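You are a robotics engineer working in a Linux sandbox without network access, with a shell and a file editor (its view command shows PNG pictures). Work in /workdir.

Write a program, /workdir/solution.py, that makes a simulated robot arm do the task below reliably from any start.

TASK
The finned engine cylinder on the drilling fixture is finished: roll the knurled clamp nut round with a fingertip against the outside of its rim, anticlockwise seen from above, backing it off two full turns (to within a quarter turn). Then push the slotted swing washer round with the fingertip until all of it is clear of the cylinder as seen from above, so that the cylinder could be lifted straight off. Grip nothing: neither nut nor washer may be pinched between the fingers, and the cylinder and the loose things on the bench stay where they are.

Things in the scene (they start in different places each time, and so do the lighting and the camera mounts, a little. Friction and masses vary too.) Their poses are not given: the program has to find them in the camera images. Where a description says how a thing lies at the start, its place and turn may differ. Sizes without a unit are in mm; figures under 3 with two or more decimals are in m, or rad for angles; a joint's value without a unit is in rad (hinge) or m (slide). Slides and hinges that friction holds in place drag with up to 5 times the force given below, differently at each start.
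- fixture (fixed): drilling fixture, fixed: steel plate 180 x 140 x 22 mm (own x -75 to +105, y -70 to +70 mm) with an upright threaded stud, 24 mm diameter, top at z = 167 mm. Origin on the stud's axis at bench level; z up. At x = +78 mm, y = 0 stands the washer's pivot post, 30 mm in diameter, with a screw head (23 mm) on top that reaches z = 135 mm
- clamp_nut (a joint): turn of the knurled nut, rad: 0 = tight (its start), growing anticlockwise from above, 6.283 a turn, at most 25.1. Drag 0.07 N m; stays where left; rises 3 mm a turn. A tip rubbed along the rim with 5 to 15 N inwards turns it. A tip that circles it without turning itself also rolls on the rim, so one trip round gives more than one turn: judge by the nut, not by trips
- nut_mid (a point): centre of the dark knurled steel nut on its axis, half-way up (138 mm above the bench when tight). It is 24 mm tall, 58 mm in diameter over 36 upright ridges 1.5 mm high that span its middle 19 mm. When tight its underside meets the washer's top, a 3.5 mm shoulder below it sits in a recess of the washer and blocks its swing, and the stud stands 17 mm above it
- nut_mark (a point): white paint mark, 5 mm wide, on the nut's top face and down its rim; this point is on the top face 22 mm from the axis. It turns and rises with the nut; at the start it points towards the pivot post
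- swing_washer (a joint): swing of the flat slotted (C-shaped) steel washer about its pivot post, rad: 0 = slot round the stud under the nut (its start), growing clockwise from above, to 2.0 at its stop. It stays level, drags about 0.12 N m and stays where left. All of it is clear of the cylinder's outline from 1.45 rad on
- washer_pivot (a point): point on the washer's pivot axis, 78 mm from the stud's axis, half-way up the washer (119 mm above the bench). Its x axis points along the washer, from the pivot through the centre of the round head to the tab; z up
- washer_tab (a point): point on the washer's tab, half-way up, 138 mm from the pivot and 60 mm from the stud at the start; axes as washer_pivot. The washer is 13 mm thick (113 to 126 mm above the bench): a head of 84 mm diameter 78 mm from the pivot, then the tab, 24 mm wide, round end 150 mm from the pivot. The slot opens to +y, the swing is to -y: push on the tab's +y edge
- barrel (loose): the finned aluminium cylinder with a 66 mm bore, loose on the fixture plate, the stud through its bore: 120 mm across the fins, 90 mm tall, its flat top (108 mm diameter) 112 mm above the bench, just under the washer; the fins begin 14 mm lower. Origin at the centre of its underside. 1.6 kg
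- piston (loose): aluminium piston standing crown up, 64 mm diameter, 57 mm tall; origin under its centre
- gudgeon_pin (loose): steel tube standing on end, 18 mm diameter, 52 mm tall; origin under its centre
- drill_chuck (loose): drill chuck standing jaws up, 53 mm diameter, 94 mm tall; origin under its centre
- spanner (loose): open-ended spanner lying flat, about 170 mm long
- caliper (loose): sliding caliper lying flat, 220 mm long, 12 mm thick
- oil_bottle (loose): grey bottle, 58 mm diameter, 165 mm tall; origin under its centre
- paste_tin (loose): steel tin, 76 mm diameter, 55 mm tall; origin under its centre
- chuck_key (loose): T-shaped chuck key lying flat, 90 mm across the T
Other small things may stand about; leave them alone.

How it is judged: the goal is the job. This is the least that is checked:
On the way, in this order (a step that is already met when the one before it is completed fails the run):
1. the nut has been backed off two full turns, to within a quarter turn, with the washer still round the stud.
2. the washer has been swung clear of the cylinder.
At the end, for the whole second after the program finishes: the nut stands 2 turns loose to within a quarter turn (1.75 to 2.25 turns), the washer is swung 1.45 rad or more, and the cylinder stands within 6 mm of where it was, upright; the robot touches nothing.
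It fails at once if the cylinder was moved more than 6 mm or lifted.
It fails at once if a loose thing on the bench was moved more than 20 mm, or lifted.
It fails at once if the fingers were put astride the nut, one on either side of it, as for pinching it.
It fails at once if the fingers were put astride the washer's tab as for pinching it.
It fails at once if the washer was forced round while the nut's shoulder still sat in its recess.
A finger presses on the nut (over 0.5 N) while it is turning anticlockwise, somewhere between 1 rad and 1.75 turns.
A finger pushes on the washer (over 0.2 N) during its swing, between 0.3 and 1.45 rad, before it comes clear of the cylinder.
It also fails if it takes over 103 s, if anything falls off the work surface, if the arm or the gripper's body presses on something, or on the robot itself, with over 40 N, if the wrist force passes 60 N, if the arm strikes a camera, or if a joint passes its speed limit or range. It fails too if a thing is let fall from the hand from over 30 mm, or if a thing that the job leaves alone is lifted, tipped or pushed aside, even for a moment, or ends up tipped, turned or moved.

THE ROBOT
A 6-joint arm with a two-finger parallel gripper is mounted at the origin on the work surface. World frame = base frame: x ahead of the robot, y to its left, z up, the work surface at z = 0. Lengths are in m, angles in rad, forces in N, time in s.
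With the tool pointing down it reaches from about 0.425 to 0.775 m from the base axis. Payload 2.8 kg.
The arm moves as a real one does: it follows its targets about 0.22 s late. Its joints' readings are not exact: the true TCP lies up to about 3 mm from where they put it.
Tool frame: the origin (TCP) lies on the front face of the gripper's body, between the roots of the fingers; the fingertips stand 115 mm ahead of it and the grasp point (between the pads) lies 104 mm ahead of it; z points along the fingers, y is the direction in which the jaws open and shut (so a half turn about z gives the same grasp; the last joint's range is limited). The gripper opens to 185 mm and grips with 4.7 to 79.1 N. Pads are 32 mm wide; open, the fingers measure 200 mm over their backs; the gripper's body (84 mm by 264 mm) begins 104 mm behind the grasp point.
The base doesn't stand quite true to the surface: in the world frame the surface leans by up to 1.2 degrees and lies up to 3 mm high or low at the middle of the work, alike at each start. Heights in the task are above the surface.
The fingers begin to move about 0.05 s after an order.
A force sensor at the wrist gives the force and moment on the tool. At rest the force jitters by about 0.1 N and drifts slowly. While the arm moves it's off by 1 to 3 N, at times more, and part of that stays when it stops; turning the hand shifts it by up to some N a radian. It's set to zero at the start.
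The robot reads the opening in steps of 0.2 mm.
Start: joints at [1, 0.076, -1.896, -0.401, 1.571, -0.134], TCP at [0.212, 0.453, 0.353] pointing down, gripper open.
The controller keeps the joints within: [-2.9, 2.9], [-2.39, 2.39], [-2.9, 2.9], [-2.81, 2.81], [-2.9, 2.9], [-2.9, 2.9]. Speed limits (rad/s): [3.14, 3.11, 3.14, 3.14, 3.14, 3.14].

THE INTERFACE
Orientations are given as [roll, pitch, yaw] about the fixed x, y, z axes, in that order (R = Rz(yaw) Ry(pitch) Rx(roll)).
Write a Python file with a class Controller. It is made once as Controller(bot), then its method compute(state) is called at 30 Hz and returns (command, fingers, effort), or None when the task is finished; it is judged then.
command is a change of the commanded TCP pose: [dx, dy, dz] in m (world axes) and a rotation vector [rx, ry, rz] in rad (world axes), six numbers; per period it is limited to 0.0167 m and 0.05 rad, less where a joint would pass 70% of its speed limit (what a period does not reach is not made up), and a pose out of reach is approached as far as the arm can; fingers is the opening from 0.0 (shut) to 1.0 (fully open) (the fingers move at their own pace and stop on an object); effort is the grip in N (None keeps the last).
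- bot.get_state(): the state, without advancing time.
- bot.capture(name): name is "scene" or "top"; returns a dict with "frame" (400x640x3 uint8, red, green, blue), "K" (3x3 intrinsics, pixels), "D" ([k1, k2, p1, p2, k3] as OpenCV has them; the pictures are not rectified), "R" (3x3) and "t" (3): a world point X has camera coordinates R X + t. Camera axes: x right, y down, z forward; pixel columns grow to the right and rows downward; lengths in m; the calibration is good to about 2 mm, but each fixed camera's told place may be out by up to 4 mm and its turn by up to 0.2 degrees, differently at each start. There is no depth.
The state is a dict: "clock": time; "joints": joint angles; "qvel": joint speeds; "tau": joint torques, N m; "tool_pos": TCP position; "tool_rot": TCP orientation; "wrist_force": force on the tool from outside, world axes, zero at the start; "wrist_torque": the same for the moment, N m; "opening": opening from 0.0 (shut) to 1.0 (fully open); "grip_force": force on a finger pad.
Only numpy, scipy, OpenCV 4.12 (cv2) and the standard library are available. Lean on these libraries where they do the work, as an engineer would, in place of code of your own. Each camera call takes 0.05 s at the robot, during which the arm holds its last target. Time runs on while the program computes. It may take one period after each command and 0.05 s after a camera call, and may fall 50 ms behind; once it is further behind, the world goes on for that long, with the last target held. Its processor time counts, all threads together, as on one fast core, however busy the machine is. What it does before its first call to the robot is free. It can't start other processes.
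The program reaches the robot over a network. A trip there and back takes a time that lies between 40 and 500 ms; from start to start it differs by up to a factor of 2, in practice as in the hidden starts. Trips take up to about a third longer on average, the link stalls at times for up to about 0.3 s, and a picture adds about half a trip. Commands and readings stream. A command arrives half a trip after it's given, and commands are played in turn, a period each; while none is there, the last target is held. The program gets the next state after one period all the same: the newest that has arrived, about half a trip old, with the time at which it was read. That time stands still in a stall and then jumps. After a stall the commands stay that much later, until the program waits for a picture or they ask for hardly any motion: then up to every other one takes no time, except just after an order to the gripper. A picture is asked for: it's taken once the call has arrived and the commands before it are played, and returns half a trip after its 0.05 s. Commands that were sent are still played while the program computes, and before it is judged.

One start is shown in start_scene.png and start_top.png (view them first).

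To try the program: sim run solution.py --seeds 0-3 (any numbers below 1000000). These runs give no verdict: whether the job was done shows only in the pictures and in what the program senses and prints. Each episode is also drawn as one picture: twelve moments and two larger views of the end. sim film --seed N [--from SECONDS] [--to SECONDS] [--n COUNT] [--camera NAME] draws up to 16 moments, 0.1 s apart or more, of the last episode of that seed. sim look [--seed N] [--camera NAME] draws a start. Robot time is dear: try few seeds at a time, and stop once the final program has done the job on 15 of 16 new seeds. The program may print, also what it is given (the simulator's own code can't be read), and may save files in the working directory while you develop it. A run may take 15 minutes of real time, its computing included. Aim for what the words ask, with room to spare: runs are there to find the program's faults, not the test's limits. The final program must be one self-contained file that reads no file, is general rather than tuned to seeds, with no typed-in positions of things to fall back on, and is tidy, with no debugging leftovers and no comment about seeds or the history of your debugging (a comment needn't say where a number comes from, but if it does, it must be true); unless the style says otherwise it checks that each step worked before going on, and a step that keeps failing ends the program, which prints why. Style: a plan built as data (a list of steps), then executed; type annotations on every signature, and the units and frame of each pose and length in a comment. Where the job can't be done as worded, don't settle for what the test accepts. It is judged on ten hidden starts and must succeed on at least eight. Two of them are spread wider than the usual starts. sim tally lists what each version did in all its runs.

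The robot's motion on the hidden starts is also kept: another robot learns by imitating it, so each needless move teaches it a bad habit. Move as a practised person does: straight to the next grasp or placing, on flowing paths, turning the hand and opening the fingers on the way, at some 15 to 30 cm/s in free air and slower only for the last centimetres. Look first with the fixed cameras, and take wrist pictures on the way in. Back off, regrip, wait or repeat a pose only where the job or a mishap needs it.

View /workdir/start_scene.png

View /workdir/start_top.png

```bash
cd /workdir; ls -la; sim --help; sim run --help; sim look --help; sim film --help; python3 -c "import numpy,scipy,cv2,sys;print(numpy.__version__,scipy.__version__,cv2.__version__,sys.version)"; nproc
```

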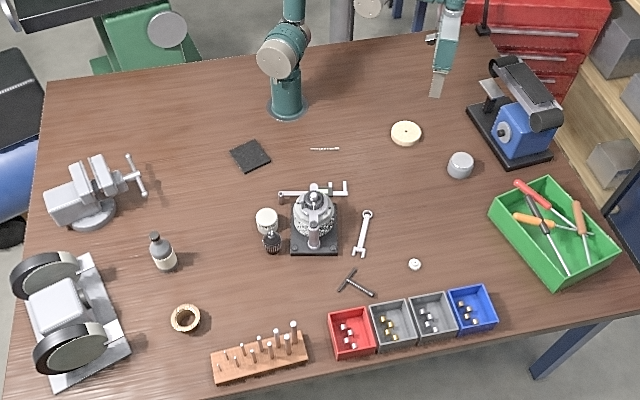

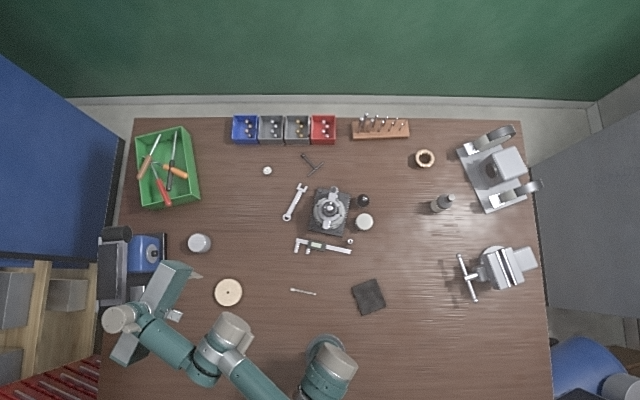

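```text
total 788
drwxr-xr-x  3 agent agent   4096 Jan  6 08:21 .
drwxr-xr-x 23 root  root    4096 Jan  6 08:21 ..
drwxr-xr-x  2 agent agent   4096 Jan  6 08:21 pics
-rw-r--r--  1 agent agent 418309 Jan  1  1970 start_scene.png
-rw-r--r--  1 agent agent 370974 Jan  1  1970 start_top.png
usage: sim [-h] {run,look,film,tally} ...

positional arguments:
  {run,look,film,tally}

options:
  -h, --help            show this help message and exit
usage: sim run [-h] [--seeds SEEDS] [--film] program

positional arguments:
  program

options:
  -h, --help     show this help message and exit
  --seeds SEEDS
  --film
usage: sim look [-h] [--seed SEED] [--camera CAMERA]

options:
  -h, --help       show this help message and exit
  --seed SEED
  --camera CAMERA
usage: sim film [-h] [--seed SEED] [--from START] [--to STOP] [--n N]
                [--camera CAMERA]

options:
  -h, --help       show this help message and exit
  --seed SEED
  --from START
  --to STOP
  --n N
  --camera CAMERA
2.3.5 1.16.1 4.12.0 3.13.15 (main, Aug  5 2026, 12:25:43) [GCC 15.3.0]
4
```

```bash
cd /workdir; mkdir -p data; cat > grab.py <<'E'
import numpy as np, pickle, time, os
class Controller:
    def __init__(s,bot):
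        s.bot=bot
        d={n:bot.capture(n) for n in("scene","top")}
        d['state']=bot.get_state()
        d['again']={n:bot.capture(n) for n in("scene","top")}
        print(bot.get_state())
        for n in("scene","top"): print({k:v for k,v in d[n].items() if k!='frame'})
        pickle.dump(d,open(f'/workdir/data/g{time.time_ns()}.pkl','wb'))
    def compute(s,st): return None
E
sim run grab.py --seeds 0-1; ls data pics; sim look --seed 2; sim look --seed 2 --camera top; sim tally
```

```text
seed 0: ran (2.68 s)
  peaks (forces smoothed over 0.04 s; joint_speed as a share of its limit): {'wrist_N': 0.03, 'joint_speed': 0.0}
  printed:
    {'clock': 1.2833, 'joints': array([ 0.99999413,  0.07675136, -1.89645925, -0.4004761 ,  1.57079825,
           -0.13400018]), 'qvel': array([ 5.03868826e-04,  6.10880761e-04,  1.93046964e-05,  6.31218970e-05,
           -5.60511234e-04,  4.17356850e-04]), 'tau': array([ 1.35360434e-01, -3.14102455e+01,  1.81104402e+01, -5.40554631e+00,
            2.88847651e-03,  7.18587125e-03]), 'tool_pos': array([0.21135934, 0.45283937, 0.352707  ]), 'tool_rot': array([-3.14133180e+00,  1.92055669e-03,  1.13399456e+00]), 'wrist_force': array([ 0.07350808, -0.05061264, -0.00650724]), 'wrist_torque': array([ 0.00505552,  0.00170121, -0.00784173]), 'grip_force': 0.0, 'opening': 1.0004984288655325}
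    {'K': array([[516.64571472,   0.        , 314.63739013],
           [  0.        , 516.64571472, 203.8035703 ],
           [  0.        ,   0.        ,   1.        ]]), 'D': array([0.01603989, 0.        , 0.        , 0.        , 0.        ]), 'R': array([[ 0.19971347,  0.97985363, -0.0011783 ],
           [ 0.813925  , -0.16656325, -0.55658133],
           [-0.5455645 ,  0.11019774, -0.83079229]]), 't': array([-0.12529136, -0.37212295,  1.88415087])}
    {'K': array([[308.8227929 ,   0.        , 320.96891516],
           [  0.        , 308.8227929 , 203.53265309],
           [  0.        ,   0.        ,   1.        ]]), 'D': array([-0.05687122,  0.        ,  0.        ,  0.        ,  0.        ]), 'R': array([[-0.02451401, -0.99969257,  0.00371802],
           [-0.97762158,  0.02319516, -0.20908855],
           [ 0.20893803, -0.00876041, -0.97788964]]), 't': array([0.01555174, 0.55596352, 1.13563503])}
seed 1: ran (2.74 s)
  peaks (forces smoothed over 0.04 s; joint_speed as a share of its limit): {'wrist_N': 0.03, 'joint_speed': 0.0}
  printed:
    {'clock': 1.3417, 'joints': array([ 0.99999374,  0.07674759, -1.89646038, -0.40047767,  1.57079665,
           -0.13399815]), 'qvel': array([-0.00040546, -0.00024975, -0.0003447 ,  0.00065359,  0.00034029,
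           -0.00020808]), 'tau': array([ 1.29728934e-01, -3.14117659e+01,  1.81087570e+01, -5.40338551e+00,
            3.11184818e-03,  7.33549275e-03]), 'tool_pos': array([0.21135952, 0.45283883, 0.35270868]), 'tool_rot': array([-3.14133396e+00,  1.91659165e-03,  1.13399214e+00]), 'wrist_force': array([-0.00571711, -0.00890592,  0.10149052]), 'wrist_torque': array([ 0.00041408, -0.00422199,  0.00047648]), 'grip_force': 0.0, 'opening': 1.0004984288655325}
    {'K': array([[516.64571472,   0.        , 314.63739013],
           [  0.        , 516.64571472, 203.8035703 ],
           [  0.        ,   0.        ,   1.        ]]), 'D': array([0.01603989, 0.        , 0.        , 0.        , 0.        ]), 'R': array([[ 2.30979059e-01,  9.72958647e-01, -3.80562833e-04],
           [ 7.99380004e-01, -1.89994673e-01, -5.69994416e-01],
           [-5.54653301e-01,  1.31352560e-01, -8.21648478e-01]]), 't': array([-0.14656965, -0.36407767,  1.8632136 ])}
    {'K': array([[308.8227929 ,   0.        , 320.96891516],
           [  0.        , 308.8227929 , 203.53265309],
           [  0.        ,   0.        ,   1.        ]]), 'D': array([-0.05687122,  0.        ,  0.        ,  0.        ,  0.        ]), 'R': array([[-0.04089704, -0.99916249, -0.00131994],
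           [-0.97561576,  0.04021829, -0.21576927],
           [ 0.21564165, -0.00753657, -0.97644348]]), 't': array([0.03575196, 0.55230122, 1.15794189])}
2 run
data:
g1799223742118411643.pkl
g1799223742250665617.pkl

pics:
picture: /workdir/pics/look_1.png
picture: /workdir/pics/look_2.png
version 1, grab.py: 2 runs, on seeds 0-1; peak wrist force 0 N, highest fall 0 mm, largest shift of a thing to be left alone 0 mm
The program as it stands hasn't run.
```

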